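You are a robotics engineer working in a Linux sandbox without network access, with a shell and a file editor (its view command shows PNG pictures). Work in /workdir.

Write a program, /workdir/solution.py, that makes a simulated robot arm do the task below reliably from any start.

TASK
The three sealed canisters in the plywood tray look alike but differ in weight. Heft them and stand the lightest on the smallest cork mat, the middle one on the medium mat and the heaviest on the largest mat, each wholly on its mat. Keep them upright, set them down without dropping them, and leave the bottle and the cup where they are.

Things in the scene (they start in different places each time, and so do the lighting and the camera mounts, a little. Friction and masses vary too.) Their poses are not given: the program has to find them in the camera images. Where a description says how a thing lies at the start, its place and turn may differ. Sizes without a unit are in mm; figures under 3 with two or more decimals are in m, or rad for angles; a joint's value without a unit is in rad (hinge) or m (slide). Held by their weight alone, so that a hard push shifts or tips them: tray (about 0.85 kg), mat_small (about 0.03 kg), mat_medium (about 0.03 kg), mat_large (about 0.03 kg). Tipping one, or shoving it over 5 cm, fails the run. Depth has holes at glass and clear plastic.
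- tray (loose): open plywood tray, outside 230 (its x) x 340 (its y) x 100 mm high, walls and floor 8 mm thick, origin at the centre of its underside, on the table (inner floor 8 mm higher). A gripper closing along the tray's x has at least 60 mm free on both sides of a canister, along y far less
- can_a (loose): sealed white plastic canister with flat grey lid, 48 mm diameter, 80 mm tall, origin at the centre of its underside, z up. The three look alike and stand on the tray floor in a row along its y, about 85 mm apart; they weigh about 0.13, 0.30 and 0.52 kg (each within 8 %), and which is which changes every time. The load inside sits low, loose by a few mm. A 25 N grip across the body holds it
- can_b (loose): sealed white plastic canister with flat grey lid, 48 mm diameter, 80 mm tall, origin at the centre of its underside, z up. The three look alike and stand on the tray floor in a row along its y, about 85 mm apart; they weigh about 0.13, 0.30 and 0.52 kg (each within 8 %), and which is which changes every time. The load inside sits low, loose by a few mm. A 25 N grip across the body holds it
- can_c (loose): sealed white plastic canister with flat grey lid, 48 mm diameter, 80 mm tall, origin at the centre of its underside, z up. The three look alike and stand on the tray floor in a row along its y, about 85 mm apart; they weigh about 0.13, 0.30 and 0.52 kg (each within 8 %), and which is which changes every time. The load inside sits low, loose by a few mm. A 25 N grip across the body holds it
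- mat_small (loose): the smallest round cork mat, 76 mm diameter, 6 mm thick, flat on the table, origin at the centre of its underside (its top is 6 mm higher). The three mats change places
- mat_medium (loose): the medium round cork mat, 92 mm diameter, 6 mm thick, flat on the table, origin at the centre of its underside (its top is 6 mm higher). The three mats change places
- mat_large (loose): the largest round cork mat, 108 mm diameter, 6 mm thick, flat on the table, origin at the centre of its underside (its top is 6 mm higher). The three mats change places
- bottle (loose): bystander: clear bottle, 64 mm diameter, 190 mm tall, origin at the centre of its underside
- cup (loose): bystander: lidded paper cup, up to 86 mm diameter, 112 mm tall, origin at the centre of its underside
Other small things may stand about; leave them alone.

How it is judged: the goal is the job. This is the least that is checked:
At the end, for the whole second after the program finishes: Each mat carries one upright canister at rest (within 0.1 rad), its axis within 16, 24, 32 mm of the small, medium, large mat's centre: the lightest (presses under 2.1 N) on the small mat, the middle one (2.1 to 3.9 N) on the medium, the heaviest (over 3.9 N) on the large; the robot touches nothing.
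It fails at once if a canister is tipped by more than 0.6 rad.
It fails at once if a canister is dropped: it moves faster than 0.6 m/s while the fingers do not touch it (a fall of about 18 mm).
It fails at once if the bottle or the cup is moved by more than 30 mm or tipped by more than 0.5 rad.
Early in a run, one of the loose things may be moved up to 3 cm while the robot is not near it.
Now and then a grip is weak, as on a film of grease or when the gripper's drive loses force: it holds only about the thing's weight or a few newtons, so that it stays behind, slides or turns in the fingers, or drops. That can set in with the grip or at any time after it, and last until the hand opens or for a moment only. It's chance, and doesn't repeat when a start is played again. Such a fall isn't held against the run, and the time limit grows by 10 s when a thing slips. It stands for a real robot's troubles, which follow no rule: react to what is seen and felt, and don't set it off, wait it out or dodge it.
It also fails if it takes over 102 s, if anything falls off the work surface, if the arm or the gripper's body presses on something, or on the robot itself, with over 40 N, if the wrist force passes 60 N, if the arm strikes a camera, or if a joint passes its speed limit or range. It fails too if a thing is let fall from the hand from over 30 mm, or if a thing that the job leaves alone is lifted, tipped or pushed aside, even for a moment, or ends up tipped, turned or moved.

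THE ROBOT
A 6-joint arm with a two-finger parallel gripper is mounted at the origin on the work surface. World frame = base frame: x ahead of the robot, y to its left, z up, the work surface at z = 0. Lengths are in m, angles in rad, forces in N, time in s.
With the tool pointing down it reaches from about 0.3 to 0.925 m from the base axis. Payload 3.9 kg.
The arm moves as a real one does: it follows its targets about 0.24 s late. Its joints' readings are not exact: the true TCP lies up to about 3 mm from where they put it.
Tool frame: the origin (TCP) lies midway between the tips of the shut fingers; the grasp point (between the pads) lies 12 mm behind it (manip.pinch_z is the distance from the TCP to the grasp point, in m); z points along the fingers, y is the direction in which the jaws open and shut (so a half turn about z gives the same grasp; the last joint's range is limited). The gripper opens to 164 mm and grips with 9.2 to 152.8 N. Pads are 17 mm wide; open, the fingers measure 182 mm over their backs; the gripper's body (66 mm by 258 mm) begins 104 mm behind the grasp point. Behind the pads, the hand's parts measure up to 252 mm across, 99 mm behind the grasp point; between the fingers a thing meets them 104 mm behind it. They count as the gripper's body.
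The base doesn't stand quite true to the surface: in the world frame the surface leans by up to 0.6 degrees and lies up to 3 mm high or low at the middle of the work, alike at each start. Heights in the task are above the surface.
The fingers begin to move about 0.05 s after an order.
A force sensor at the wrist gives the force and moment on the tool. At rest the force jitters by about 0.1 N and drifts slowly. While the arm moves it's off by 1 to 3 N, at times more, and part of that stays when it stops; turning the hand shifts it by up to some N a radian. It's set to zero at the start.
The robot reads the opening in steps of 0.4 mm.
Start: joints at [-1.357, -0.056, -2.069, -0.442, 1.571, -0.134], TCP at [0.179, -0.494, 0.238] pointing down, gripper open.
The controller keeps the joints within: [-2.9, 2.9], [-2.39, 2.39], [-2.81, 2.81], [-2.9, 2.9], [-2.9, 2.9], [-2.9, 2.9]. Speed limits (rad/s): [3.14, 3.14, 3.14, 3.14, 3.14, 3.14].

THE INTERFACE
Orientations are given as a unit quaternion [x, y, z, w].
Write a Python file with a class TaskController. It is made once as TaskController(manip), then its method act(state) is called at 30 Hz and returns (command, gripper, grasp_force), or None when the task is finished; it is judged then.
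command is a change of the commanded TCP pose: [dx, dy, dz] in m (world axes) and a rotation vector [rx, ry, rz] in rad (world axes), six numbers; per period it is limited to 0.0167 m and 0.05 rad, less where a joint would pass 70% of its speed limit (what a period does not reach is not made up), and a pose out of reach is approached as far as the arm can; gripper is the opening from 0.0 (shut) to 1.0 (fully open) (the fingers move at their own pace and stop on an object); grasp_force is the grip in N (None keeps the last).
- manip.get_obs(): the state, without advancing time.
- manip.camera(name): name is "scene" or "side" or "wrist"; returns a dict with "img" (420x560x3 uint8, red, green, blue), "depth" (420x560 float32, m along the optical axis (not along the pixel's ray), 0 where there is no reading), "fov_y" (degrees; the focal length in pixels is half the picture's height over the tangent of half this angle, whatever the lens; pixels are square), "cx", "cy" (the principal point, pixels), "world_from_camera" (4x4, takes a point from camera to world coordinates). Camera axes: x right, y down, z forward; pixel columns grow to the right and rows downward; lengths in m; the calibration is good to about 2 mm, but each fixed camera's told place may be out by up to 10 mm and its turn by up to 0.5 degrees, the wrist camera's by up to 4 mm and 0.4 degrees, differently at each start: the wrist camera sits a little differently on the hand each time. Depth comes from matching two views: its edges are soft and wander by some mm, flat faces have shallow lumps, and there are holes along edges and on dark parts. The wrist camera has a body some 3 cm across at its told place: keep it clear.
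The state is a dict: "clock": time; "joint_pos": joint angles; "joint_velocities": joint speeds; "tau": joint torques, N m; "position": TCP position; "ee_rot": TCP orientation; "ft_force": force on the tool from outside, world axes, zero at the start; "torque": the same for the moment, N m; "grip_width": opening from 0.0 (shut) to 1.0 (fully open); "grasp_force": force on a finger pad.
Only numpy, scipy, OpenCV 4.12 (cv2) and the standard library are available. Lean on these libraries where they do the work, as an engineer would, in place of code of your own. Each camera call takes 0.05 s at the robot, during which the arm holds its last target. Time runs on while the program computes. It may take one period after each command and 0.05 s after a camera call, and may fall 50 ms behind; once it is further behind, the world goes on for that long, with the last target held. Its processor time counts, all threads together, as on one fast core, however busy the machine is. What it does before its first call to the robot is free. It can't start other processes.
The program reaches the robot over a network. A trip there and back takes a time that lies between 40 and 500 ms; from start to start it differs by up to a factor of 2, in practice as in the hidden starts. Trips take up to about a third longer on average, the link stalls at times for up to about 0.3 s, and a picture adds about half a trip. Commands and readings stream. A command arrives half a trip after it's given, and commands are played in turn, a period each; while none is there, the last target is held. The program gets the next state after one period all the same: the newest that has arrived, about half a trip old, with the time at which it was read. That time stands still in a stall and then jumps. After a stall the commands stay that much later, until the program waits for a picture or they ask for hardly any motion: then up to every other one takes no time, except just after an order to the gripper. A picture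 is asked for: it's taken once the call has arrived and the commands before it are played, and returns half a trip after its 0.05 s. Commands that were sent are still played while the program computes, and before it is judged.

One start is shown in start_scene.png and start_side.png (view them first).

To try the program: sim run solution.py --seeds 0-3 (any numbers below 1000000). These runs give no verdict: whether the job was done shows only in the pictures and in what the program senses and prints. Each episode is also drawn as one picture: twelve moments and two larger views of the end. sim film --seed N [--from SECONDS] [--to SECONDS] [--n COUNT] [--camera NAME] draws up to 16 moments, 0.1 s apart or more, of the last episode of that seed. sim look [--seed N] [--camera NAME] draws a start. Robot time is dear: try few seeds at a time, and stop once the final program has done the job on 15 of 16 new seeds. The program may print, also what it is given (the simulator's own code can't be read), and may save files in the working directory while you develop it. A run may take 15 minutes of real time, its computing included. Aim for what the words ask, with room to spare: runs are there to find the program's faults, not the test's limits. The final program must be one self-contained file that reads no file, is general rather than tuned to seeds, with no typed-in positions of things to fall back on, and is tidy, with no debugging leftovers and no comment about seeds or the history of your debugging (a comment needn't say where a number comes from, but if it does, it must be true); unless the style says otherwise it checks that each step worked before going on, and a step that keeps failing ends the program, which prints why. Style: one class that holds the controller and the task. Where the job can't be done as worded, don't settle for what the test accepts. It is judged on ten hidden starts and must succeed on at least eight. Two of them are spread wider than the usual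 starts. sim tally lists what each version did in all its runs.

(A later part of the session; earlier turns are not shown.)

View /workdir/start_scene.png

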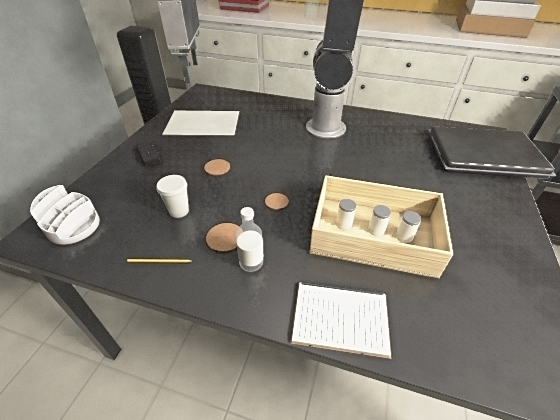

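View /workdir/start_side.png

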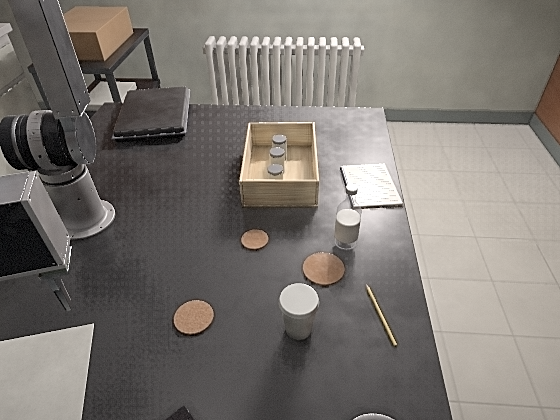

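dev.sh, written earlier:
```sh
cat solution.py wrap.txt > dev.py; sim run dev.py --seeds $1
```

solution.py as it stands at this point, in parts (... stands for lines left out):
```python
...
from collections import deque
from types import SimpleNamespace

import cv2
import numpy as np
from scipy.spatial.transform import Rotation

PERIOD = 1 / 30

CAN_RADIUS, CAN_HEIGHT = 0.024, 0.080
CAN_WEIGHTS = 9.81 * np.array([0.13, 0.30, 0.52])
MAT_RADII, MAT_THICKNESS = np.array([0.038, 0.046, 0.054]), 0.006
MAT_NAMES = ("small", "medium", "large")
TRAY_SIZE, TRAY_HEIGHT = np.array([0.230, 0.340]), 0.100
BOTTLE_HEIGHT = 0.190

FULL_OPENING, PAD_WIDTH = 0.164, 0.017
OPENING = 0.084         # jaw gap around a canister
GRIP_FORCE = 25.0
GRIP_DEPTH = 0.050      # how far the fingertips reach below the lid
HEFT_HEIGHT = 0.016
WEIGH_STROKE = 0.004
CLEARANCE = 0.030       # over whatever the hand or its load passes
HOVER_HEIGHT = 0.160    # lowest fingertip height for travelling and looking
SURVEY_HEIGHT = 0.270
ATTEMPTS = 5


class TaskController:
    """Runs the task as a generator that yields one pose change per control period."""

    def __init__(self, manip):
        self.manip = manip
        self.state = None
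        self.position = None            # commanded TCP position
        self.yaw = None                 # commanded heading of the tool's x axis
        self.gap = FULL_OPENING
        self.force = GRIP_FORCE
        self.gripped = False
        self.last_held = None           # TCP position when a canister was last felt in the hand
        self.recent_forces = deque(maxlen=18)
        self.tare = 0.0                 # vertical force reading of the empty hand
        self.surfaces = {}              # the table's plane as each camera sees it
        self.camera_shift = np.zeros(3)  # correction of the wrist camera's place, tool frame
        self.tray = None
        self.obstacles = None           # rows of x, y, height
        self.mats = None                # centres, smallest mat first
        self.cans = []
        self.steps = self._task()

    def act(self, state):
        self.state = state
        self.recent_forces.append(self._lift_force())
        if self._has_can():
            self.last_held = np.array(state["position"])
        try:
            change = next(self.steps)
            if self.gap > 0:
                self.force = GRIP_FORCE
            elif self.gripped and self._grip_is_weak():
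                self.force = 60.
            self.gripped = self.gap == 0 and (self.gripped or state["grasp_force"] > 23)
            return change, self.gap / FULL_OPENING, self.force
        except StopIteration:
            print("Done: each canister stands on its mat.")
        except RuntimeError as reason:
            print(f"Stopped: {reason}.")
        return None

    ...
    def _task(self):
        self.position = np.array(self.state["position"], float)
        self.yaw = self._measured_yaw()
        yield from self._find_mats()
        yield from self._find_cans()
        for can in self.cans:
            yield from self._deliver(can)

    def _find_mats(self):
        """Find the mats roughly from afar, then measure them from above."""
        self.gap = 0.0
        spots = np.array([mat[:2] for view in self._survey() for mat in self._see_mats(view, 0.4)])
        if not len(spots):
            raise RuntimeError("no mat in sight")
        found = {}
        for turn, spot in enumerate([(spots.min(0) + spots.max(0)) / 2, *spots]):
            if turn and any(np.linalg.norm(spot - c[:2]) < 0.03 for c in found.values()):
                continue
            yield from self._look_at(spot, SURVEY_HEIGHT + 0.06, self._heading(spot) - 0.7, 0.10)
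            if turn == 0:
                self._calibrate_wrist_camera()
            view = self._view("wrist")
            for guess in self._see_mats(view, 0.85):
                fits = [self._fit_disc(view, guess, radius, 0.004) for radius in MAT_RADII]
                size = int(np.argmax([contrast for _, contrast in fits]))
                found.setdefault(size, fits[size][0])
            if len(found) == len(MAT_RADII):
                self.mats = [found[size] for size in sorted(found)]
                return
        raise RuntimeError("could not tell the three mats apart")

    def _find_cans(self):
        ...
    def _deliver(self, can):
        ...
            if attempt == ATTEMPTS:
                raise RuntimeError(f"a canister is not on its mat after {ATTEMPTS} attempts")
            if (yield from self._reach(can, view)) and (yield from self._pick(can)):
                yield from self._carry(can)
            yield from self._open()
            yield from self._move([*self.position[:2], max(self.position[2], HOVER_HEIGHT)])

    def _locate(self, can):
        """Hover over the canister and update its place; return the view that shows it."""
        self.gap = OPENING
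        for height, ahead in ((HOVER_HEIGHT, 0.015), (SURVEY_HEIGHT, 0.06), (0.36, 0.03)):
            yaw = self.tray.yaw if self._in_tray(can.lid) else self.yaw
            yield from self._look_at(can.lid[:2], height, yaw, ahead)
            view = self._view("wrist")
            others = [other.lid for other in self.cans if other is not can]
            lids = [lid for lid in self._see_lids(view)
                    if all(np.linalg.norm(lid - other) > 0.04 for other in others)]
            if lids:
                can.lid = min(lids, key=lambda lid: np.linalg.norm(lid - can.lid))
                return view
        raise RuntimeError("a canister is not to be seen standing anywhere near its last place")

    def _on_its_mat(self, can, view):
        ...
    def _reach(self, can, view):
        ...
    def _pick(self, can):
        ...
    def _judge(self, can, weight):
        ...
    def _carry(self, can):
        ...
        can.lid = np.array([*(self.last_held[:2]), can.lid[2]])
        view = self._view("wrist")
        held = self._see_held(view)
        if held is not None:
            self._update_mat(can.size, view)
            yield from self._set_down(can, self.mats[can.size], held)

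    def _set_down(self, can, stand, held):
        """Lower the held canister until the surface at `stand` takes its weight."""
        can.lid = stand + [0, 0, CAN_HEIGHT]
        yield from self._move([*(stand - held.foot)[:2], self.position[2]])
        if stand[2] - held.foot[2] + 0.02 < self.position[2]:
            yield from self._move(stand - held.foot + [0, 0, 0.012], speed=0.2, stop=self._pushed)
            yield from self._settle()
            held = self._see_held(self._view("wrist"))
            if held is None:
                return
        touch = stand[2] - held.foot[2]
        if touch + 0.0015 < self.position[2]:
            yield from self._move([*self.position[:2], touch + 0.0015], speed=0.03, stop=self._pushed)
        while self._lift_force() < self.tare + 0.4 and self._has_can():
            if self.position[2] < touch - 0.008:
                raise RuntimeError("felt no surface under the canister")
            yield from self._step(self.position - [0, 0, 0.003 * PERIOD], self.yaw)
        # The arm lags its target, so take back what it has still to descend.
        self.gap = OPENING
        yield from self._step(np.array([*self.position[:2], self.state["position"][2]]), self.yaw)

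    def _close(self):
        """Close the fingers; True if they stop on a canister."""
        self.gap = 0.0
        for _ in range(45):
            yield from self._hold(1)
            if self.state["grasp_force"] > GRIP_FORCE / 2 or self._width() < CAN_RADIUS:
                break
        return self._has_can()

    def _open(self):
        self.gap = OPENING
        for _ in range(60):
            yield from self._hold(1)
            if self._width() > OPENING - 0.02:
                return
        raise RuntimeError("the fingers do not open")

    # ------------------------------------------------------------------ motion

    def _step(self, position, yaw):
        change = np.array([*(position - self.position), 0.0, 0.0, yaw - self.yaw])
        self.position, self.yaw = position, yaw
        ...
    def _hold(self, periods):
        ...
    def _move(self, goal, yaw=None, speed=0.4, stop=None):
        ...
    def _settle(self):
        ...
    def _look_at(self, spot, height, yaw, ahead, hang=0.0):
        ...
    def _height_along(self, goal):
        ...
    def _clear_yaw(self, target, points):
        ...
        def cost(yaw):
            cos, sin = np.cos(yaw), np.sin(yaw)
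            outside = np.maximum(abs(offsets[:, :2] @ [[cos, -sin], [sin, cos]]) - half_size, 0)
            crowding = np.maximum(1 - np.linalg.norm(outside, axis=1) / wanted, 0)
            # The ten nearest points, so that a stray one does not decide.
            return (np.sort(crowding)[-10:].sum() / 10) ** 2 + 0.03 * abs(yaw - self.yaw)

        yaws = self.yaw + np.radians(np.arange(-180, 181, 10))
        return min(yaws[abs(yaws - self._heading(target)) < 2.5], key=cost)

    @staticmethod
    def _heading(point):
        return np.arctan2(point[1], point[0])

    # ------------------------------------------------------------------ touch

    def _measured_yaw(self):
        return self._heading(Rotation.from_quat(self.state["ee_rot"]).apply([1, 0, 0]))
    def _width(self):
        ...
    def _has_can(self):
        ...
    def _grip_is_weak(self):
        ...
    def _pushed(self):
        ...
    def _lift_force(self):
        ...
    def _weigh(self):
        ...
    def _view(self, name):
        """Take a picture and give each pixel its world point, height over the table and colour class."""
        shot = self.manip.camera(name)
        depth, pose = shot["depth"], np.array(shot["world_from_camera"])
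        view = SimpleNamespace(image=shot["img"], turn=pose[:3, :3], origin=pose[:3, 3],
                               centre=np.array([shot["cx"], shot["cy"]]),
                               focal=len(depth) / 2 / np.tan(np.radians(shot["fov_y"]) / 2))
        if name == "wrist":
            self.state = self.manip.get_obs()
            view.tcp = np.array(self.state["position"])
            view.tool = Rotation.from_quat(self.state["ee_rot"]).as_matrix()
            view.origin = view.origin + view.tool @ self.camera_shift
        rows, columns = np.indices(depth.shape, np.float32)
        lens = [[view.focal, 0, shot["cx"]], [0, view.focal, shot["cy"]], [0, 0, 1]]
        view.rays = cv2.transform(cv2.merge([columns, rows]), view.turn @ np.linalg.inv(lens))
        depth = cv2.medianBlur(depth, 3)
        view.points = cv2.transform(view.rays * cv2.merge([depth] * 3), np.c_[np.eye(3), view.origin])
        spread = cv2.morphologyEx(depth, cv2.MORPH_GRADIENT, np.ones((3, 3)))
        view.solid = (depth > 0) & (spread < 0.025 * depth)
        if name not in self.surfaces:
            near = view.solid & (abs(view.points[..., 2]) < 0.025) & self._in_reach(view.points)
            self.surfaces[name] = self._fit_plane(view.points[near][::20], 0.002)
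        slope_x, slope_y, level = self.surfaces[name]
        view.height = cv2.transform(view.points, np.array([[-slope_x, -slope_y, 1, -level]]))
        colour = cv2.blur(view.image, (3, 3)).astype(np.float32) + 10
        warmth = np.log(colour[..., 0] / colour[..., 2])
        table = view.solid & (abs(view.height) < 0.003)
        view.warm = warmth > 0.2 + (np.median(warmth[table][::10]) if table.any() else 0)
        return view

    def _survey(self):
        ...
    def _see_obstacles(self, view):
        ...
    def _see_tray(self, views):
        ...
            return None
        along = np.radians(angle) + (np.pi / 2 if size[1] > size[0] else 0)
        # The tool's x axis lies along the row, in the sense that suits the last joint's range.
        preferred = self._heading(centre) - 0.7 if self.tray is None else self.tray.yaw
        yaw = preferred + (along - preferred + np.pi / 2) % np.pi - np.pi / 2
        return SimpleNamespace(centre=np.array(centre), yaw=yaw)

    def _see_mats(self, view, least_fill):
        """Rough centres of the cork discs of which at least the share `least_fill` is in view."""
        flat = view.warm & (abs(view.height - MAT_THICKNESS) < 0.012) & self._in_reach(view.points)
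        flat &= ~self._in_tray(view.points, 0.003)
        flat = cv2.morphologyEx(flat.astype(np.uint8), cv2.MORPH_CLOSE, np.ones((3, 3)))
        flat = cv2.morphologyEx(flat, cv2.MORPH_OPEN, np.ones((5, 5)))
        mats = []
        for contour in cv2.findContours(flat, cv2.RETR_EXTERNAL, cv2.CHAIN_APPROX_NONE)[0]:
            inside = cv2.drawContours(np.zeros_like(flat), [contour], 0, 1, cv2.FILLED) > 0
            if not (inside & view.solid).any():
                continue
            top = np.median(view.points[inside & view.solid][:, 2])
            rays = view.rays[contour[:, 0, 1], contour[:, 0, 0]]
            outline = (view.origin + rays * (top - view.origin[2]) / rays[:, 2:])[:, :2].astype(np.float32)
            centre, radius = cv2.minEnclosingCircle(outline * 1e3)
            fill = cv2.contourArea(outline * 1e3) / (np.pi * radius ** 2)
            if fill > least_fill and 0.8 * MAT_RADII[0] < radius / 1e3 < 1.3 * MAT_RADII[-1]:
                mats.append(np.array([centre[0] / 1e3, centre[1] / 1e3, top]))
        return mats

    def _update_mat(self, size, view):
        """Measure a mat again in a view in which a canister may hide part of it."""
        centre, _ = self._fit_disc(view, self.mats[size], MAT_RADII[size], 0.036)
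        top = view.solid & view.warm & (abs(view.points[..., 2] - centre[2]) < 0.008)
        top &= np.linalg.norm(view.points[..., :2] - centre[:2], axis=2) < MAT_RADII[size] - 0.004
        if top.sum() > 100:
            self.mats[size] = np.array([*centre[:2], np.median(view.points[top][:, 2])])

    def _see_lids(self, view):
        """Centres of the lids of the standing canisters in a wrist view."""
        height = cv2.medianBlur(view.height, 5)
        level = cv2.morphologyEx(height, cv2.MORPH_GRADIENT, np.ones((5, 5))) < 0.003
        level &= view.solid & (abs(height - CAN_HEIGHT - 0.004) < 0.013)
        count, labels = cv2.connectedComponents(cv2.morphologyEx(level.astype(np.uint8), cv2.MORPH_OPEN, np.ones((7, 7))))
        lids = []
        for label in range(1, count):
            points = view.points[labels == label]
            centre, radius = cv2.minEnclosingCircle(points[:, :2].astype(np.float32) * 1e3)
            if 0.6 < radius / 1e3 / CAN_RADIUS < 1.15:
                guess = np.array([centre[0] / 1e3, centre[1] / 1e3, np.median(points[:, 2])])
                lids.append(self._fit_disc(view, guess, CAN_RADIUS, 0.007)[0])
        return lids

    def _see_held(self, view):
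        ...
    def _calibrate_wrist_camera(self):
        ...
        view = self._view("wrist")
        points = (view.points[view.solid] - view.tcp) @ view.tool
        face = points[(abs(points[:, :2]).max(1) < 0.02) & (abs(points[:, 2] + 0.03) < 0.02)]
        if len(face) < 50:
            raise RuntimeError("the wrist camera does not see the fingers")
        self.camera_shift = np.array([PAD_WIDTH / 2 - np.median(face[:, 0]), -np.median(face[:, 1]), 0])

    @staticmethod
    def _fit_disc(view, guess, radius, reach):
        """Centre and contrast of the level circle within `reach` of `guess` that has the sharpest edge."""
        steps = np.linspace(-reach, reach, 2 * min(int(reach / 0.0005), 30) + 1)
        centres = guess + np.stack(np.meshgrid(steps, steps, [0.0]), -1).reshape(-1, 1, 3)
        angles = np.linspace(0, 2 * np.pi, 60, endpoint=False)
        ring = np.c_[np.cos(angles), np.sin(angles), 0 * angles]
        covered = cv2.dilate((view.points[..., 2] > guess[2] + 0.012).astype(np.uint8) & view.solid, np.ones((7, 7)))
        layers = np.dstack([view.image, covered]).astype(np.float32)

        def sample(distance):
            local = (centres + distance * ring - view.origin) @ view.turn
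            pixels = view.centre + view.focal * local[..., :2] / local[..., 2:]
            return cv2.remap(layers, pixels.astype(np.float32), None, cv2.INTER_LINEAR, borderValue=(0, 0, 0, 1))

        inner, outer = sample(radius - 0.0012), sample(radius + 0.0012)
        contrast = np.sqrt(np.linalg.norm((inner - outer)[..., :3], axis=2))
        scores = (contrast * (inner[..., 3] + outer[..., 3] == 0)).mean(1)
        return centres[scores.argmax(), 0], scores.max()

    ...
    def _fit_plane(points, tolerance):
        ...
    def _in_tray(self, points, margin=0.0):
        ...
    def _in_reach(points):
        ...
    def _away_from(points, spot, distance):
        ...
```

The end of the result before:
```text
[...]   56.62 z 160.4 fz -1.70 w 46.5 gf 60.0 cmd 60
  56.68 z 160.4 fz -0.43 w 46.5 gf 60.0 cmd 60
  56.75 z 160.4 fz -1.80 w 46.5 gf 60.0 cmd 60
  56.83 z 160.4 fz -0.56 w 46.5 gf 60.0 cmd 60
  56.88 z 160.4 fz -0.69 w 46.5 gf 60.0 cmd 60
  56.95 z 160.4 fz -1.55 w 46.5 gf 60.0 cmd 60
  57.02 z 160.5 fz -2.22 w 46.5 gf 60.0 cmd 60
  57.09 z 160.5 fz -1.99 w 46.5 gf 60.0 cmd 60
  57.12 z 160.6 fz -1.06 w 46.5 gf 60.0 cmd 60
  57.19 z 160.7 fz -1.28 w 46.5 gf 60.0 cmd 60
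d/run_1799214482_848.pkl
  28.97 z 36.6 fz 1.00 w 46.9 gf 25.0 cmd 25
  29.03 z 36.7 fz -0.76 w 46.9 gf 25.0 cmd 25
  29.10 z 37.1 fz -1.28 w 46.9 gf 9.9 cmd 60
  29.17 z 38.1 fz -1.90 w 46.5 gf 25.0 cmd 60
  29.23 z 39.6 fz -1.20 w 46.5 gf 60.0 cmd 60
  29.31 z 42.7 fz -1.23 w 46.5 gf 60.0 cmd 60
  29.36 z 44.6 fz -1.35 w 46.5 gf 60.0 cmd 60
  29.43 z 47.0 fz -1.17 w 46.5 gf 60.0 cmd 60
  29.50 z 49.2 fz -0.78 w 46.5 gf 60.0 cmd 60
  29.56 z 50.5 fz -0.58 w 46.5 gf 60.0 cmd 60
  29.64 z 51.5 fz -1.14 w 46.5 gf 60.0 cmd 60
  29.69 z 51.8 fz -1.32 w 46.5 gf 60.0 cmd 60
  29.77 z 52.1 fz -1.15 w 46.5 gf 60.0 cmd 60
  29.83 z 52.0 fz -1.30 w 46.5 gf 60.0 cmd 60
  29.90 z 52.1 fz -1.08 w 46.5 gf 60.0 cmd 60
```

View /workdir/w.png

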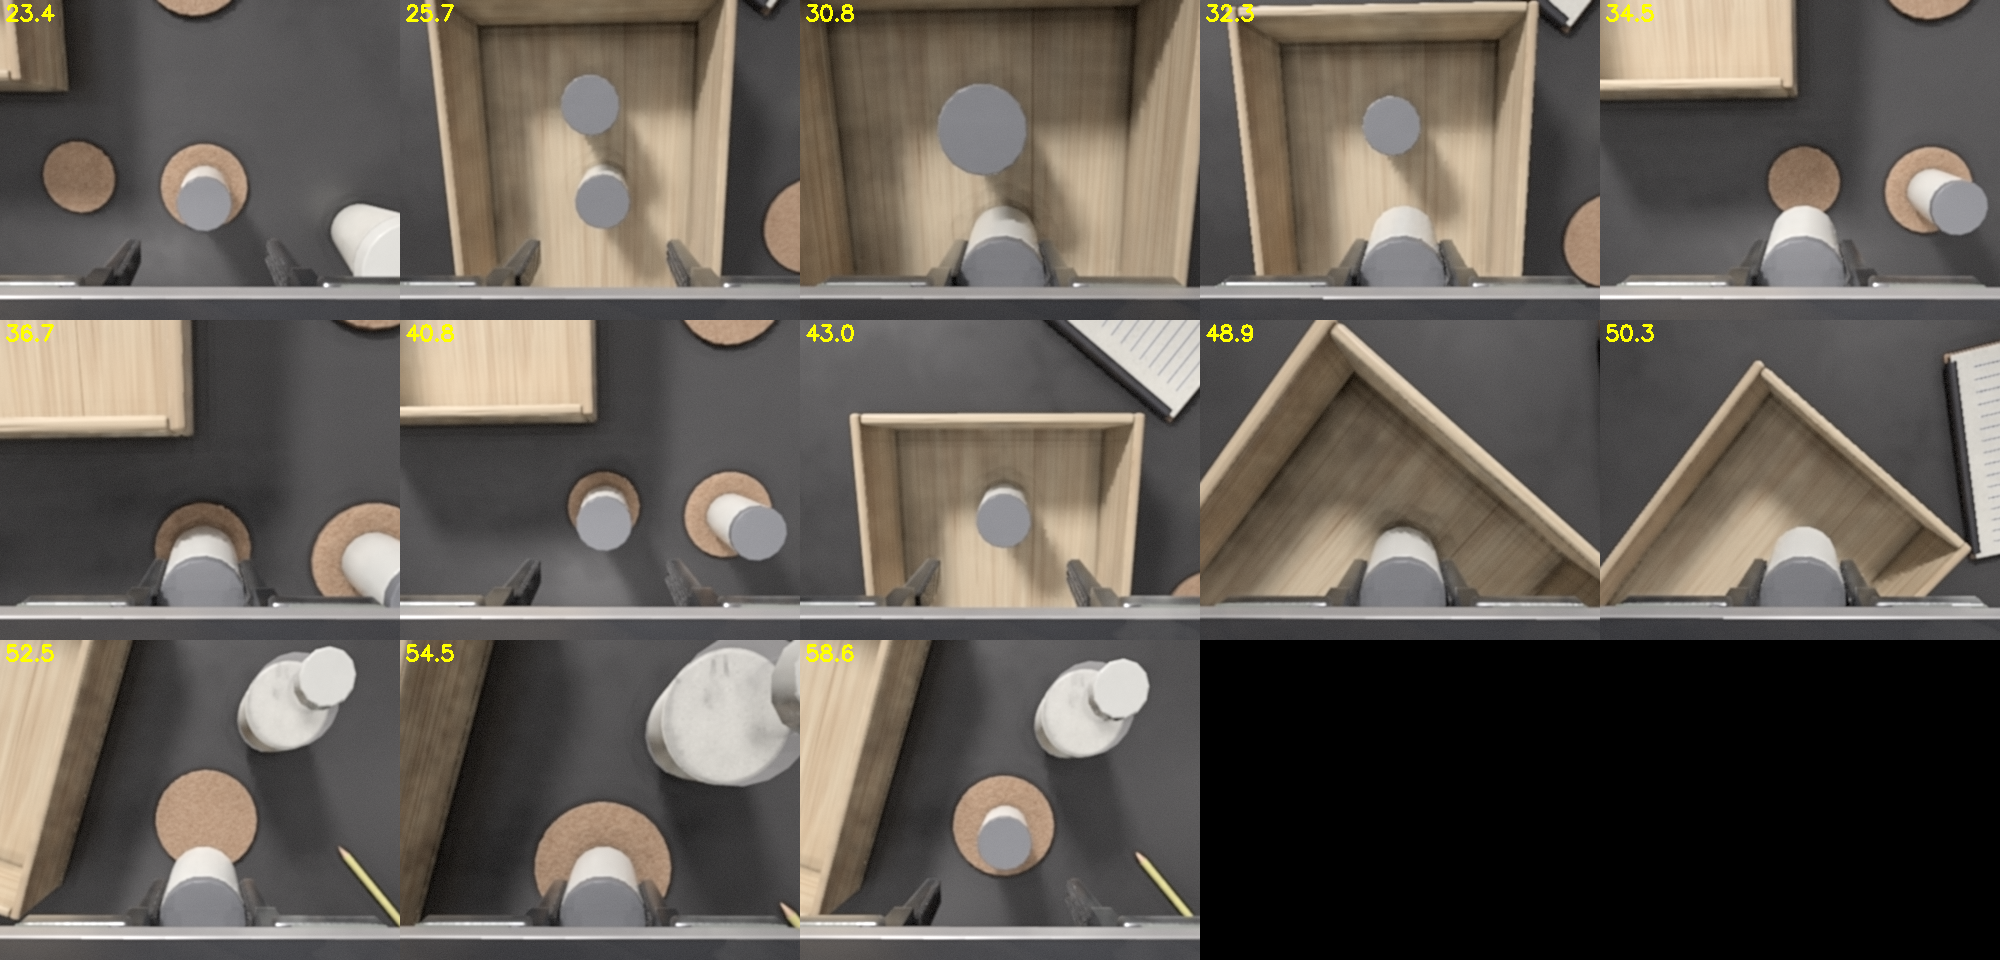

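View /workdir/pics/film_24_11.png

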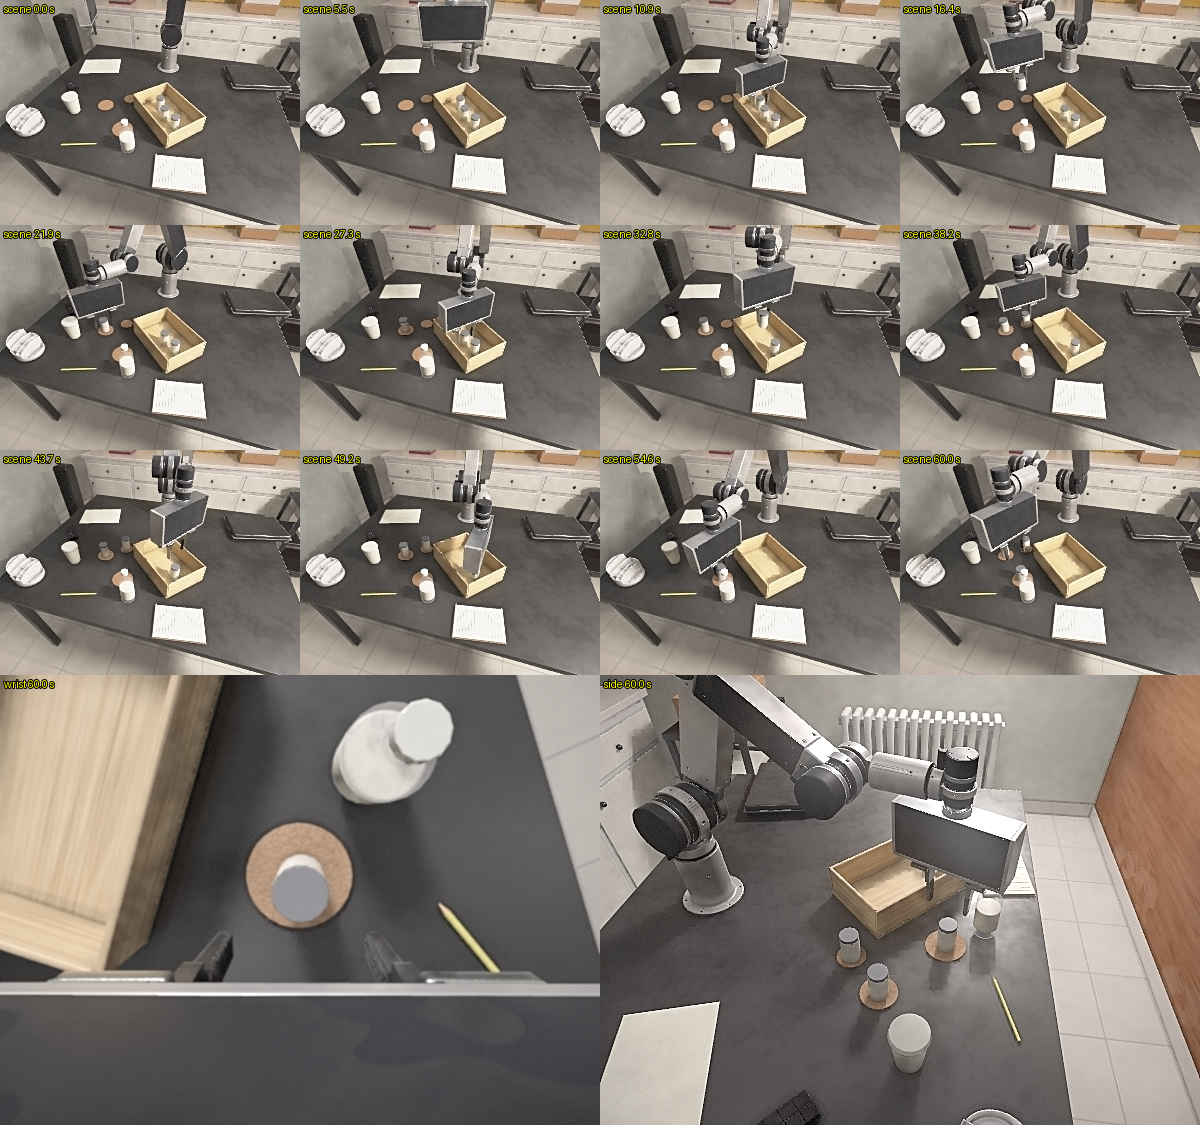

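```bash
cd /workdir; python3 - <<'E'
s=open('solution.py').read()
def rep(a,b):
    global s
    assert s.count(a)==1,a
    s=s.replace(a,b)
def between(a,b,new):
    global s
    i=s.index(a);j=s.index(b,i);s=s[:i]+new+s[j:]
between("    def _see_mats(","    def _update_mat",'''    def _see_cork(self, view, least_radius):
        """Rough centres of the flat cork patches that have room for a disc of `least_radius`."""
        flat = view.warm & (abs(view.height - MAT_THICKNESS) < 0.012) & self._in_reach(view.points)
        flat &= ~self._in_tray(view.points, 0.003)
        closed = cv2.morphologyEx(flat.astype(np.uint8), cv2.MORPH_CLOSE, np.ones((5, 5)))
        room = cv2.distanceTransform(closed, cv2.DIST_L2, 5) * view.depth / view.focal
        count, labels = cv2.connectedComponents((room > least_radius).astype(np.uint8))
        cores = [view.points[flat & (labels == label)] for label in range(1, count)]
        return [np.median(core, axis=0).astype(float) for core in cores if len(core) > 3]

    def _see_mats(self, view):
        """Centres of the mats that a wrist view shows whole, by size."""
        mats = {}
        for guess in self._see_cork(view, 0.028):
            discs = [self._fit_disc(view, guess, radius, 0.005) for radius in MAT_RADII]
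            size = int(np.argmax([disc.contrast for disc in discs]))
            if discs[size].share > 0.8:
                mats[size] = discs[size].centre
        return mats

''')
rep("for mat in self._see_mats(view, 0.4)])","for mat in self._see_cork(view, 0.012)])")
between('''            view = self._view("wrist")
            for guess in self._see_mats''',"            if len(found)",'''            found = self._see_mats(self._view("wrist")) | found
''')
rep("centre, _ = self._fit_disc(view, self.mats[size], MAT_RADII[size], 0.036)","centre = self._fit_disc(view, self.mats[size], MAT_RADII[size], 0.036).centre")
rep("CAN_RADIUS, 0.007)[0])","CAN_RADIUS, 0.007).centre)")
between("        contrast = np.sqrt(np.linalg","    @staticmethod\n    def _fit_plane",'''        edges = np.linalg.norm((inner - outer)[..., :3], axis=2) * (inner[..., 3] + outer[..., 3] == 0)
        contrast = np.sqrt(edges).mean(1)
        best = contrast.argmax()
        return SimpleNamespace(centre=centres[best, 0], contrast=contrast[best], share=np.mean(edges[best] > 15))

''')
rep('"""Centre and contrast of the level circle within `reach` of `guess` that has the sharpest edge."""','''"""The level circle within `reach` of `guess` that has the sharpest edge.

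        Gives its centre, its contrast and the share of its outline along which an edge is seen.
        """''')
rep("        depth = cv2.medianBlur(depth, 3)\n","        view.depth = depth = cv2.medianBlur(depth, 3)\n")
open('solution.py','w').write(s)
E
cat > t2.py <<'E'
import pickle,glob,cv2,numpy as np,time
from solution import *
np.set_printoptions(precision=3,suppress=True,linewidth=200)
class M:
    def __init__(s,p): s.P=p;s.i=0
    def camera(s,n): assert s.P[s.i][0]==n;s.st=s.P[s.i][2];s.i+=1;return s.P[s.i-1][1]
    def get_obs(s): return s.st
for f in sorted(glob.glob('d/run*')):
    log,pics=pickle.load(open(f,'rb'));m=M(pics);c=TaskController(m);c.position=log[0]['position'];V=c._survey()
    c._calibrate_wrist_camera();v=c._view('wrist')
    print(f,[len(c._see_cork(u,.012)) for u in V],sorted(c._see_mats(v)))
    for g in c._see_cork(v,.028): print('   ',g,['%.1f %.2f'%(d.contrast,d.share) for d in [c._fit_disc(v,g,r,.005) for r in MAT_RADII]])
    if '848' in f:
        k=[i for i,p in enumerate(pics) if p[0]=='scene'][2];m.i=k;c.position=pics[k+2][2]['position'];c._survey()
        m.i=[i for i,p in enumerate(pics) if abs(p[2]['clock']-43)<.2][0];v=c._view('wrist');lid=c._see_lids(v)[0]
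        im=np.zeros((800,800,3),'u1')
        for o,col in((c.obstacles,(0,255,0)),(c._see_obstacles(v),(0,0,255))):
            q=((o[:,:2]-lid[:2])*2000+400).astype(int).clip(0,799);im[799-q[:,1],q[:,0]]=col
        cv2.circle(im,(400,400),96,(255,255,255));cv2.circle(im,(400,400),66,(255,255,255));cv2.imwrite('m.png',im)
E
python3 t2.py
```

View /workdir/m.png

```text
d/run_1799214089_816.pkl [4, 3] [0, 1, 2]
    [ 0.58  -0.184  0.006] ['1.9 0.00', '4.4 0.33', '10.8 1.00']
    [ 0.409 -0.251  0.007] ['4.2 0.33', '10.4 1.00', '4.0 0.35']
    [ 0.458 -0.148  0.006] ['8.8 1.00', '3.5 0.27', '2.0 0.00']
d/run_1799214274_152.pkl [3, 3] [0, 1]
    [ 0.564 -0.324  0.011] ['2.0 0.02', '2.8 0.17', '7.9 0.75']
    [ 0.559 -0.168  0.01 ] ['10.5 1.00', '4.0 0.32', '1.7 0.00']
    [ 0.408 -0.214  0.01 ] ['4.6 0.35', '9.8 1.00', '3.8 0.37']
d/run_1799214277_440.pkl [3, 3] [0]
    [ 0.486 -0.2    0.004] ['10.1 1.00', '3.8 0.40', '1.5 0.00']
    [ 0.441 -0.009  0.002] ['4.3 0.38', '3.7 0.43', '2.5 0.23']
d/run_1799214280_416.pkl [3, 3] [0, 2]
    [ 0.54  -0.397  0.01 ] ['3.6 0.35', '2.4 0.32', '1.1 0.03']
    [ 0.489 -0.269  0.009] ['10.1 1.00', '3.9 0.37', '1.6 0.00']
    [ 0.51  -0.123  0.008] ['2.0 0.00', '4.1 0.32', '9.2 1.00']
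d/run_1799214284_232.pkl [3, 4] [1]
    [ 0.527 -0.168  0.008] ['4.7 0.35', '10.9 1.00', '4.1 0.37']
d/run_1799214401_664.pkl [3, 3] [0, 1, 2]
    [ 0.437 -0.399  0.008] ['1.9 0.00', '4.3 0.33', '9.7 1.00']
    [ 0.609 -0.183  0.006] ['9.2 1.00', '3.5 0.28', '1.9 0.00']
    [ 0.445 -0.208  0.007] ['4.5 0.37', '9.8 1.00', '3.9 0.32']
d/run_1799214409_320.pkl [3, 3] [0, 1, 2]
    [ 0.472 -0.341  0.011] ['4.2 0.32', '10.6 1.00', '3.7 0.38']
    [ 0.535 -0.171  0.009] ['10.2 1.00', '3.7 0.33', '1.6 0.00']
    [ 0.377 -0.209  0.009] ['2.1 0.00', '4.3 0.35', '10.1 1.00']
d/run_1799214419_368.pkl [4, 3] [0, 1, 2]
    [ 0.432 -0.32   0.006] ['10.4 1.00', '3.8 0.35', '1.6 0.00']
    [ 0.668 -0.136  0.005] ['4.5 0.35', '11.1 1.00', '4.2 0.38']
    [ 0.479 -0.194  0.006] ['1.7 0.00', '4.6 0.35', '10.9 1.00']
d/run_1799214422_928.pkl [3, 3] [0, 1, 2]
    [ 0.466 -0.401  0.011] ['9.9 1.00', '3.8 0.28', '1.7 0.00']
    [ 0.615 -0.314  0.009] ['4.5 0.37', '10.5 1.00', '4.0 0.35']
    [ 0.465 -0.231  0.009] ['1.9 0.00', '4.5 0.37', '10.1 1.00']
d/run_1799214482_848.pkl [3, 3] [0, 1, 2]
    [ 0.542 -0.28   0.009] ['4.3 0.32', '10.3 1.00', '4.0 0.37']
    [ 0.688 -0.114  0.006] ['1.8 0.00', '4.5 0.35', '10.2 1.00']
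    [ 0.454 -0.179  0.009] ['8.8 1.00', '3.6 0.35', '2.0 0.00']
d/run_1799214500_832.pkl [3, 3] [0, 2]
    [ 0.514 -0.331  0.012] ['3.2 0.22', '8.4 0.72', '4.2 0.43']
    [ 0.595 -0.224  0.012] ['11.7 1.00', '4.3 0.42', '1.7 0.00']
    [ 0.48  -0.057  0.01 ] ['1.9 0.07', '4.7 0.37', '9.7 0.87']
```

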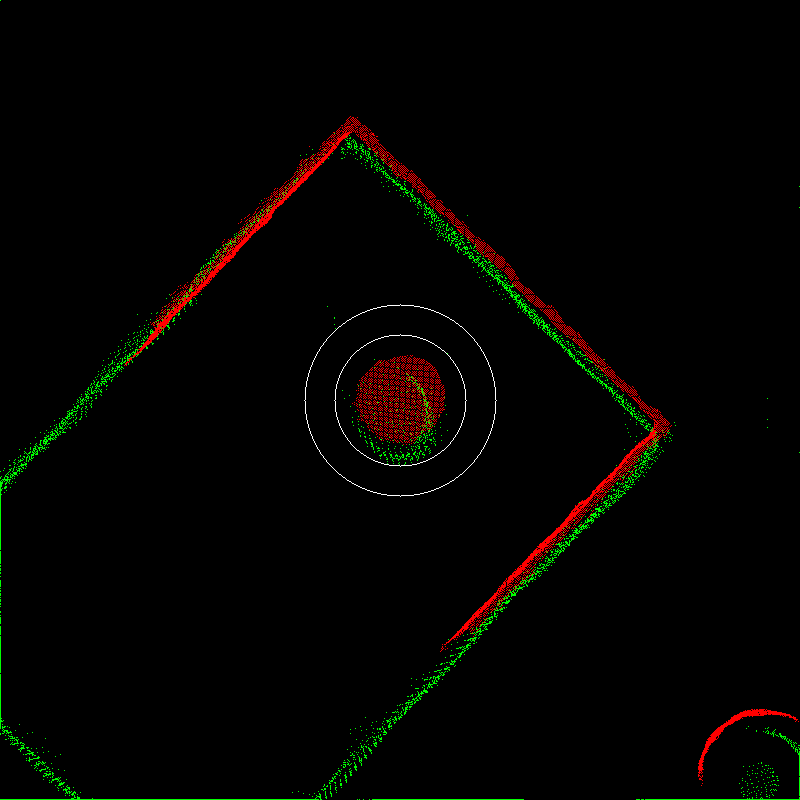

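```bash
cd /workdir; python3 - <<'E'
s=open('solution.py').read()
def rep(a,b):
    global s
    assert s.count(a)==1,a
    s=s.replace(a,b)
def between(a,b,new):
    global s
    i=s.index(a);j=s.index(b,i);s=s[:i]+new+s[j:]
between("            # The ten nearest","        yaws = ",'''            # A handful of stray depth points is no obstacle.
            worst = np.sort(crowding)[-10] if len(crowding) >= 10 else 0
            return worst ** 2 + 0.03 * abs(yaw - self.yaw)

''')
rep("share > 0.8","share > 0.65")
rep("SURVEY_HEIGHT + 0.06, self._heading(spot) - 0.7, 0.10)","WIDE_VIEW_HEIGHT, self._heading(spot), 0.07)")
rep("(0.36, 0.03))","(WIDE_VIEW_HEIGHT, 0.0))")
rep("SURVEY_HEIGHT = 0.270\n","TRAY_VIEW_HEIGHT = 0.270\nWIDE_VIEW_HEIGHT = 0.330\n")
s=s.replace("SURVEY_HEIGHT","TRAY_VIEW_HEIGHT")
rep("GRIP_FORCE = 25.0\n",'''GRIP_FORCE = 25.0
RESCUE_FORCE = 60.0     # once the grip is felt to weaken
LANDING_FORCE = 18.0    # lets a canister that lands early slide instead of loading the wrist
''')
rep("PERIOD = 1 / 30\n","PERIOD = 1 / 30\nTIME_LIMIT = 102.0\n")
rep("        self.gripped = False\n","        self.carrying = False\n")
between("        try:\n            change = next","        except StopIteration",'''        if self.carrying and self._grip_is_weak():
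            self.force = RESCUE_FORCE
        try:
            change = next(self.steps)
            return change, self.gap / FULL_OPENING, self.force
''')
rep('''            yield from self._deliver(can)

''','''            yield from self._deliver(can)
        yield from self._check_all()

''')
rep('''    def _locate(self, can):''','''    def _check_all(self):
        """Time permitting, look over the mats once more and return to any canister that is not in place."""
        if self.state["clock"] > TIME_LIMIT - 15:
            return
        spot = np.mean(self.mats, 0)[:2]
        yield from self._look_at(spot, WIDE_VIEW_HEIGHT, self._heading(spot), 0.07)
        lids = self._see_lids(self._view("wrist"))
        for can in self.cans:
            if not any(np.linalg.norm(lid - can.lid) < 0.007 for lid in lids):
                yield from self._deliver(can)

    def _locate(self, can):''')
between("    def _set_down(","    def _open(",'''    def _set_down(self, can, stand, held):
        """Lower the held canister until the surface at `stand` takes its weight, and let go."""
        can.lid = stand + [0, 0, CAN_HEIGHT]
        yield from self._move([*(stand - held.foot)[:2], self.position[2]])
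        if self.position[2] + held.foot[2] - stand[2] > 0.025:
            yield from self._move(stand - held.foot + [0, 0, 0.016], speed=0.2, stop=self._pushed)
            yield from self._settle()
            held = self._see_held(self._view("wrist"))
            if held is None:
                return
        self.carrying, self.force = False, LANDING_FORCE
        touch = stand[2] - held.foot[2]
        if self.position[2] > touch + 0.0015:
            yield from self._move([*self.position[:2], touch + 0.0015], speed=0.04, stop=self._pushed)
        while self._has_can() and not self._pushed():
            load = self.tare - self._lift_force()
            if load < -0.4 and self.state["position"][2] < touch + 0.003:
                break
            if self.position[2] < touch - 0.006:
                if load > CAN_WEIGHTS[0] / 2:
                    raise RuntimeError("felt no surface under the canister")
                break
            yield from self._step(self.position - [0, 0, 0.003 * PERIOD], self.yaw)
        # The arm lags its target, so take back what it has still to descend.
        self.gap = OPENING
        yield from self._step(np.array([*self.position[:2], self.state["position"][2]]), self.yaw)

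    def _close(self):
        """Close the fingers; True if they stop on a canister."""
        self.gap, self.force = 0.0, GRIP_FORCE
        for _ in range(36):
            yield from self._hold(1)
            if not self._grip_is_weak() or self._width() < CAN_RADIUS:
                break
        self.carrying = self._has_can()
        return self.carrying

''')
rep('''    def _open(self):
        self.gap = OPENING
''','''    def _open(self):
        self.carrying, self.gap, self.force = False, OPENING, GRIP_FORCE
''')
open('solution.py','w').write(s)
E
sh dev.sh 13-20 | grep -v "turn 0.00\|  mat \|gf 25.0\|drawn"
```

```text
seed 13: ran (62.97 s, 0.43 s of it while the program computed)
  peaks (forces smoothed over 0.04 s; joint_speed as a share of its limit): {'wrist_N': 10.7, 'joint_speed': 0.58}
  printed:
    12.3 The canister weighs 1.41 N: small mat.
    22.9 Canister stands 0.4 mm off the centre of the small mat.
    31.3 The canister weighs 3.23 N: medium mat.
    40.8 Canister stands 1.8 mm off the centre of the medium mat.
    48.3 The canister weighs 5.27 N: large mat.
    58.9 Canister stands 0.5 mm off the centre of the large mat.
    61.5 Done: each canister stands on its mat.
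    61.5 d/run_1799214706_808.pkl [ 0.0016 -0.0006  0.    ]
seed 14: ran (61.62 s, 0.57 s of it while the program computed)
  peaks (forces smoothed over 0.04 s; joint_speed as a share of its limit): {'wrist_N': 12.55, 'joint_speed': 0.54}
  printed:
    12.2   held [  0.4239  -1.0448 -33.1125] slip 2.6 gf 60.0 w 1.60
    12.2 The canister weighs 1.43 N: small mat.
    13.7   held [  0.6032  -0.3815 -33.5653] slip 3.3 gf 60.0 w 1.31
    15.2   held [  0.2499  -0.6506 -32.9525] slip 2.7 gf 60.0 w 1.15
    17.3   held [  0.425   -0.6371 -32.7966] slip 2.5 gf 60.0 w 1.13
    21.4 Canister stands 2.7 mm off the centre of the small mat.
    28.5 The canister weighs 5.01 N: large mat.
    38.9 Canister stands 0.5 mm off the centre of the large mat.
    46.7 The canister weighs 2.88 N: medium mat.
    57.4 Canister stands 1.5 mm off the centre of the medium mat.
    60.1 Done: each canister stands on its mat.
    60.1 d/run_1799214701_256.pkl [0.0032 0.0012 0.    ]
seed 15: ran (63.09 s, 0.47 s of it while the program computed)
  peaks (forces smoothed over 0.04 s; joint_speed as a share of its limit): {'wrist_N': 9.16, 'joint_speed': 0.54}
  printed:
    13.0 The canister weighs 5.41 N: large mat.
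    22.7 Canister stands 1.2 mm off the centre of the large mat.
    30.5 The canister weighs 1.32 N: small mat.
    32.0   turn -0.17
    40.5 Canister stands 1.1 mm off the centre of the small mat.
    48.3 The canister weighs 2.81 N: medium mat.
    49.9   turn 0.17
    59.4 Canister stands 0.9 mm off the centre of the medium mat.
    61.6 Done: each canister stands on its mat.
    61.6 d/run_1799214708_248.pkl [0.002  0.0055 0.    ]
seed 16: ran (64.78 s, 0.51 s of it while the program computed)
  peaks (forces smoothed over 0.04 s; joint_speed as a share of its limit): {'wrist_N': 14.79, 'joint_speed': 0.44}
  printed:
    12.9 The canister weighs 5.36 N: large mat.
    16.8   held [ -0.1735  -0.6009 -34.3303] slip 4.1 gf 59.9 w 5.40
    18.7   held [ -0.0138  -0.274  -34.0567] slip 3.9 gf 59.9 w 5.33
    22.6 Canister stands 2.6 mm off the centre of the large mat.
    30.3 The canister weighs 1.42 N: small mat.
    41.5 Canister stands 2.0 mm off the centre of the small mat.
    49.5 The canister weighs 2.93 N: medium mat.
    55.3   held [  0.0292   0.1896 -32.1335] slip 2.1 gf 25.1 w 3.24
    57.3   held [  0.1382   0.1536 -32.0321] slip 1.9 gf 25.1 w 2.77
    61.1 Canister stands 1.3 mm off the centre of the medium mat.
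    63.3 Done: each canister stands on its mat.
    63.3 d/run_1799214710_720.pkl [0.004  0.0023 0.    ]
seed 17: ran (64.11 s, 0.52 s of it while the program computed)
  peaks (forces smoothed over 0.04 s; joint_speed as a share of its limit): {'wrist_N': 12.74, 'joint_speed': 0.56}
  printed:
    12.8   held [ -0.2051  -0.6453 -30.8857] slip 0.6 gf 24.9 w 1.16
    12.8 The canister weighs 1.24 N: small mat.
    14.3   held [ -0.3743  -0.623  -31.4756] slip 1.2 gf 24.9 w 1.51
    17.1   held [ -0.0189  -0.5082 -30.9418] slip 0.7 gf 24.9 w 1.50
    19.0   held [ -0.2772  -0.4683 -30.7411] slip 0.5 gf 24.9 w 1.37
    22.8 Canister stands 1.3 mm off the centre of the small mat.
    30.7 The canister weighs 2.94 N: medium mat.
    40.3 Canister stands 1.1 mm off the centre of the medium mat.
    48.0 The canister weighs 4.92 N: large mat.
    60.0 Canister stands 2.0 mm off the centre of the large mat.
    62.6 Done: each canister stands on its mat.
    62.6 d/run_1799214779_88.pkl [-0.0004  0.0009  0.    ]
seed 18: ran (65.72 s, 0.78 s of it while the program computed)
  peaks (forces smoothed over 0.04 s; joint_speed as a share of its limit): {'wrist_N': 9.09, 'joint_speed': 0.37}
  printed:
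    12.9 The canister weighs 3.35 N: medium mat.
    23.8 Canister stands 1.7 mm off the centre of the medium mat.
    31.7 The canister weighs 1.19 N: small mat.
    42.1 Canister stands 1.9 mm off the centre of the small mat.
    50.0   held [  0.0121  -0.834  -33.732 ] slip 3.4 gf 60.0 w 4.97
    50.0 The canister weighs 5.02 N: large mat.
    51.5   held [ -0.2351  -0.7518 -34.2157] slip 3.9 gf 60.0 w 5.00
    54.8   held [ -0.0646  -0.768  -33.7306] slip 3.4 gf 60.0 w 4.92
    56.8   held [ -0.0077  -0.9903 -33.5631] slip 3.2 gf 60.0 w 4.67
    61.2 Canister stands 1.6 mm off the centre of the large mat.
    64.3 Done: each canister stands on its mat.
    64.3 d/run_1799214799_216.pkl [0.0033 0.0002 0.    ]
seed 19: ran (69.9 s, 0.42 s of it while the program computed)
  peaks (forces smoothed over 0.04 s; joint_speed as a share of its limit): {'wrist_N': 9.71, 'joint_speed': 0.52}
  printed:
    13.7 The canister weighs 5.07 N: large mat.
    25.7 Canister stands 2.4 mm off the centre of the large mat.
    34.4 The canister weighs 2.88 N: medium mat.
    45.8 Canister stands 1.3 mm off the centre of the medium mat.
    54.2 The canister weighs 1.11 N: small mat.
    56.2   turn 0.87
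    66.4 Canister stands 2.2 mm off the centre of the small mat.
    68.4 Done: each canister stands on its mat.
    68.4 d/run_1799214801_352.pkl [0.0023 0.0027 0.    ]
seed 20: ran (65.74 s, 0.47 s of it while the program computed)
  peaks (forces smoothed over 0.04 s; joint_speed as a share of its limit): {'wrist_N': 12.27, 'joint_speed': 0.55}
  printed:
    13.3 The canister weighs 5.59 N: large mat.
    23.3 Canister stands 1.3 mm off the centre of the large mat.
    30.7 The canister weighs 1.20 N: small mat.
    42.0 Canister stands 1.6 mm off the centre of the small mat.
    50.3 The canister weighs 3.12 N: medium mat.
    61.2 Canister stands 2.8 mm off the centre of the medium mat.
    64.3 Done: each canister stands on its mat.
    64.3 d/run_1799214798_504.pkl [0.0016 0.0006 0.    ]
8 run
```

```bash
cd /workdir; cat > inj1.txt <<'E'
_B2=TaskController
class TaskController(_B2):
    # fault injection: fake weak readings at heft and on the way up, then a landing off the mat
    n=0; k=0; fake=False
    def act(s,st):
        if s.gap>0: s.fake=False
        if s.carrying and s.n==0 and st['position'][2]>.04: s.n=1; s.fake=True
        elif s.carrying and not s.fake and s.n==1 and st['position'][2]>.06: s.n=2; s.fake=True
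        return super().act(st)
    def _grip_is_weak(s): return s.fake or super()._grip_is_weak()
    def _set_down(s,can,stand,held):
        if not s._in_tray(stand) and s.k==0: s.k=1; stand=stand+[0.02,0.0,0]
        yield from super()._set_down(can,stand,held)
E
cat > inj2.txt <<'E'
_B2=TaskController
class TaskController(_B2):
    # fault injection: the fingers open in mid-carry
    n=0
    def act(s,st):
        r=super().act(st)
        if r and s.carrying and s.n<8 and (s.n or (s.position[2]>.15 and not s._in_tray(s.position,.05))):
            s.n+=1; return r[0],.35,r[2]
        return r
E
cat solution.py wrap.txt inj1.txt > i1.py; cat solution.py wrap.txt inj2.txt > i2.py; sim run i1.py --seeds 21 | grep -v "turn 0.00\|  mat \|gf 25.0"; sim run i2.py --seeds 22-24 | grep -v "turn 0.00\|  mat \|gf 25.0"
```

```text
seed 21: stopped at 93.88 s: the program stopped with an error, or used up its computing time (93.88 s, 0.56 s of it while the program computed)
  peaks (forces smoothed over 0.04 s; joint_speed as a share of its limit): {'wrist_N': 14.62, 'joint_speed': 0.49}
  printed:
    Traceback (most recent call last):
      File "/workdir/i1.py", line 611, in act
        return super().act(st)
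               ~~~~~~~~~~~^^^^
      File "/workdir/i1.py", line 593, in act
        f=f'd/run_{time.time():.0f}_{id(s)%1000}.pkl'; print(f,s.camera_shift); pickle.dump((s.log,s.pics),open(f,'wb'))
                                                                                ~~~~~~~~~~~^^^^^^^^^^^^^^^^^^^^^^^^^^^^^
    OSError: [Errno 27] File too large
    12.7   held [ -0.4302  -0.7281 -31.0935] slip 0.7 gf 60.0 w 1.38
    12.7 Weak grip at the lift: the canister slipped 1 mm.
    18.8 The canister weighs 1.37 N: small mat.
    19.6 Weak grip on the way up: the canister slipped 16 mm.
    21.0   held [ -0.499   -0.6127 -31.1387] slip 0.8 gf 60.0 w 1.32
    30.6   held [ -0.1089  -0.2766 -32.4858] slip 2.4 gf 60.0 w 0.98
    30.6 The canister weighs 1.30 N: small mat.
    32.2   held [ -0.1102  -0.1395 -32.8842] slip 2.8 gf 60.0 w 1.21
    34.1   held [ -0.184   -0.5945 -32.6687] slip 2.4 gf 60.0 w 1.01
    36.1   held [ -0.1301  -0.5323 -32.5047] slip 2.3 gf 60.0 w 1.04
    40.1 Canister stands 19.6 mm off the centre of the small mat.
    40.1   turn -0.35
    45.7 The canister weighs 1.36 N: small mat.
    54.9 Canister stands 1.1 mm off the centre of the small mat.
    62.2 The canister weighs 5.18 N: large mat.
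    73.7 Canister stands 1.9 mm off the centre of the large mat.
    82.5 The canister weighs 3.46 N: medium mat.
    93.8 Canister stands 0.5 mm off the centre of the medium mat.
    93.8 Done: each canister stands on its mat.
    93.8 d/run_1799214940_96.pkl [0.0002 0.0014 0.    ]
seed 21 drawn, picture: /workdir/pics/film_33_21.png
1 run
seed 22: ran (26.1 s, 0.22 s of it while the program computed)
  peaks (forces smoothed over 0.04 s; joint_speed as a share of its limit): {'wrist_N': 6.91, 'joint_speed': 0.5}
  printed:
    13.8 The canister weighs 5.29 N: large mat.
    18.7 The canister is not in the hand.
    24.7 Stopped: a canister is not to be seen standing anywhere near its last place.
    24.7 d/run_1799214970_352.pkl [0.0027 0.0008 0.    ]
seed 23: ran (84.59 s, 0.36 s of it while the program computed)
  peaks (forces smoothed over 0.04 s; joint_speed as a share of its limit): {'wrist_N': 13.08, 'joint_speed': 0.48}
  printed:
    13.9 The canister weighs 3.12 N: medium mat.
    18.9 The canister is not in the hand.
    27.0 The canister weighs 3.06 N: medium mat.
    37.6 Canister stands 1.2 mm off the centre of the medium mat.
    45.9 The canister weighs 5.00 N: large mat.
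    58.6 Canister stands 2.0 mm off the centre of the large mat.
    68.1 The canister weighs 1.76 N: small mat.
    80.3 Canister stands 0.8 mm off the centre of the small mat.
    83.1 Done: each canister stands on its mat.
    83.1 d/run_1799215040_712.pkl [0.0027 0.0014 0.    ]
seed 24: ran (23.86 s, 0.05 s of it while the program computed)
  peaks (forces smoothed over 0.04 s; joint_speed as a share of its limit): {'wrist_N': 6.94, 'joint_speed': 0.44}
  printed:
    12.8 The canister weighs 5.60 N: large mat.
    17.0 The canister is not in the hand.
    22.5 Stopped: a canister is not to be seen standing anywhere near its last place.
    22.5 d/run_1799214970_496.pkl [-0.002   0.0043  0.    ]
seed 22 drawn, picture: /workdir/pics/film_36_22.png
seed 23 drawn, picture: /workdir/pics/film_36_23.png
seed 24 drawn, picture: /workdir/pics/film_36_24.png
3 run
```

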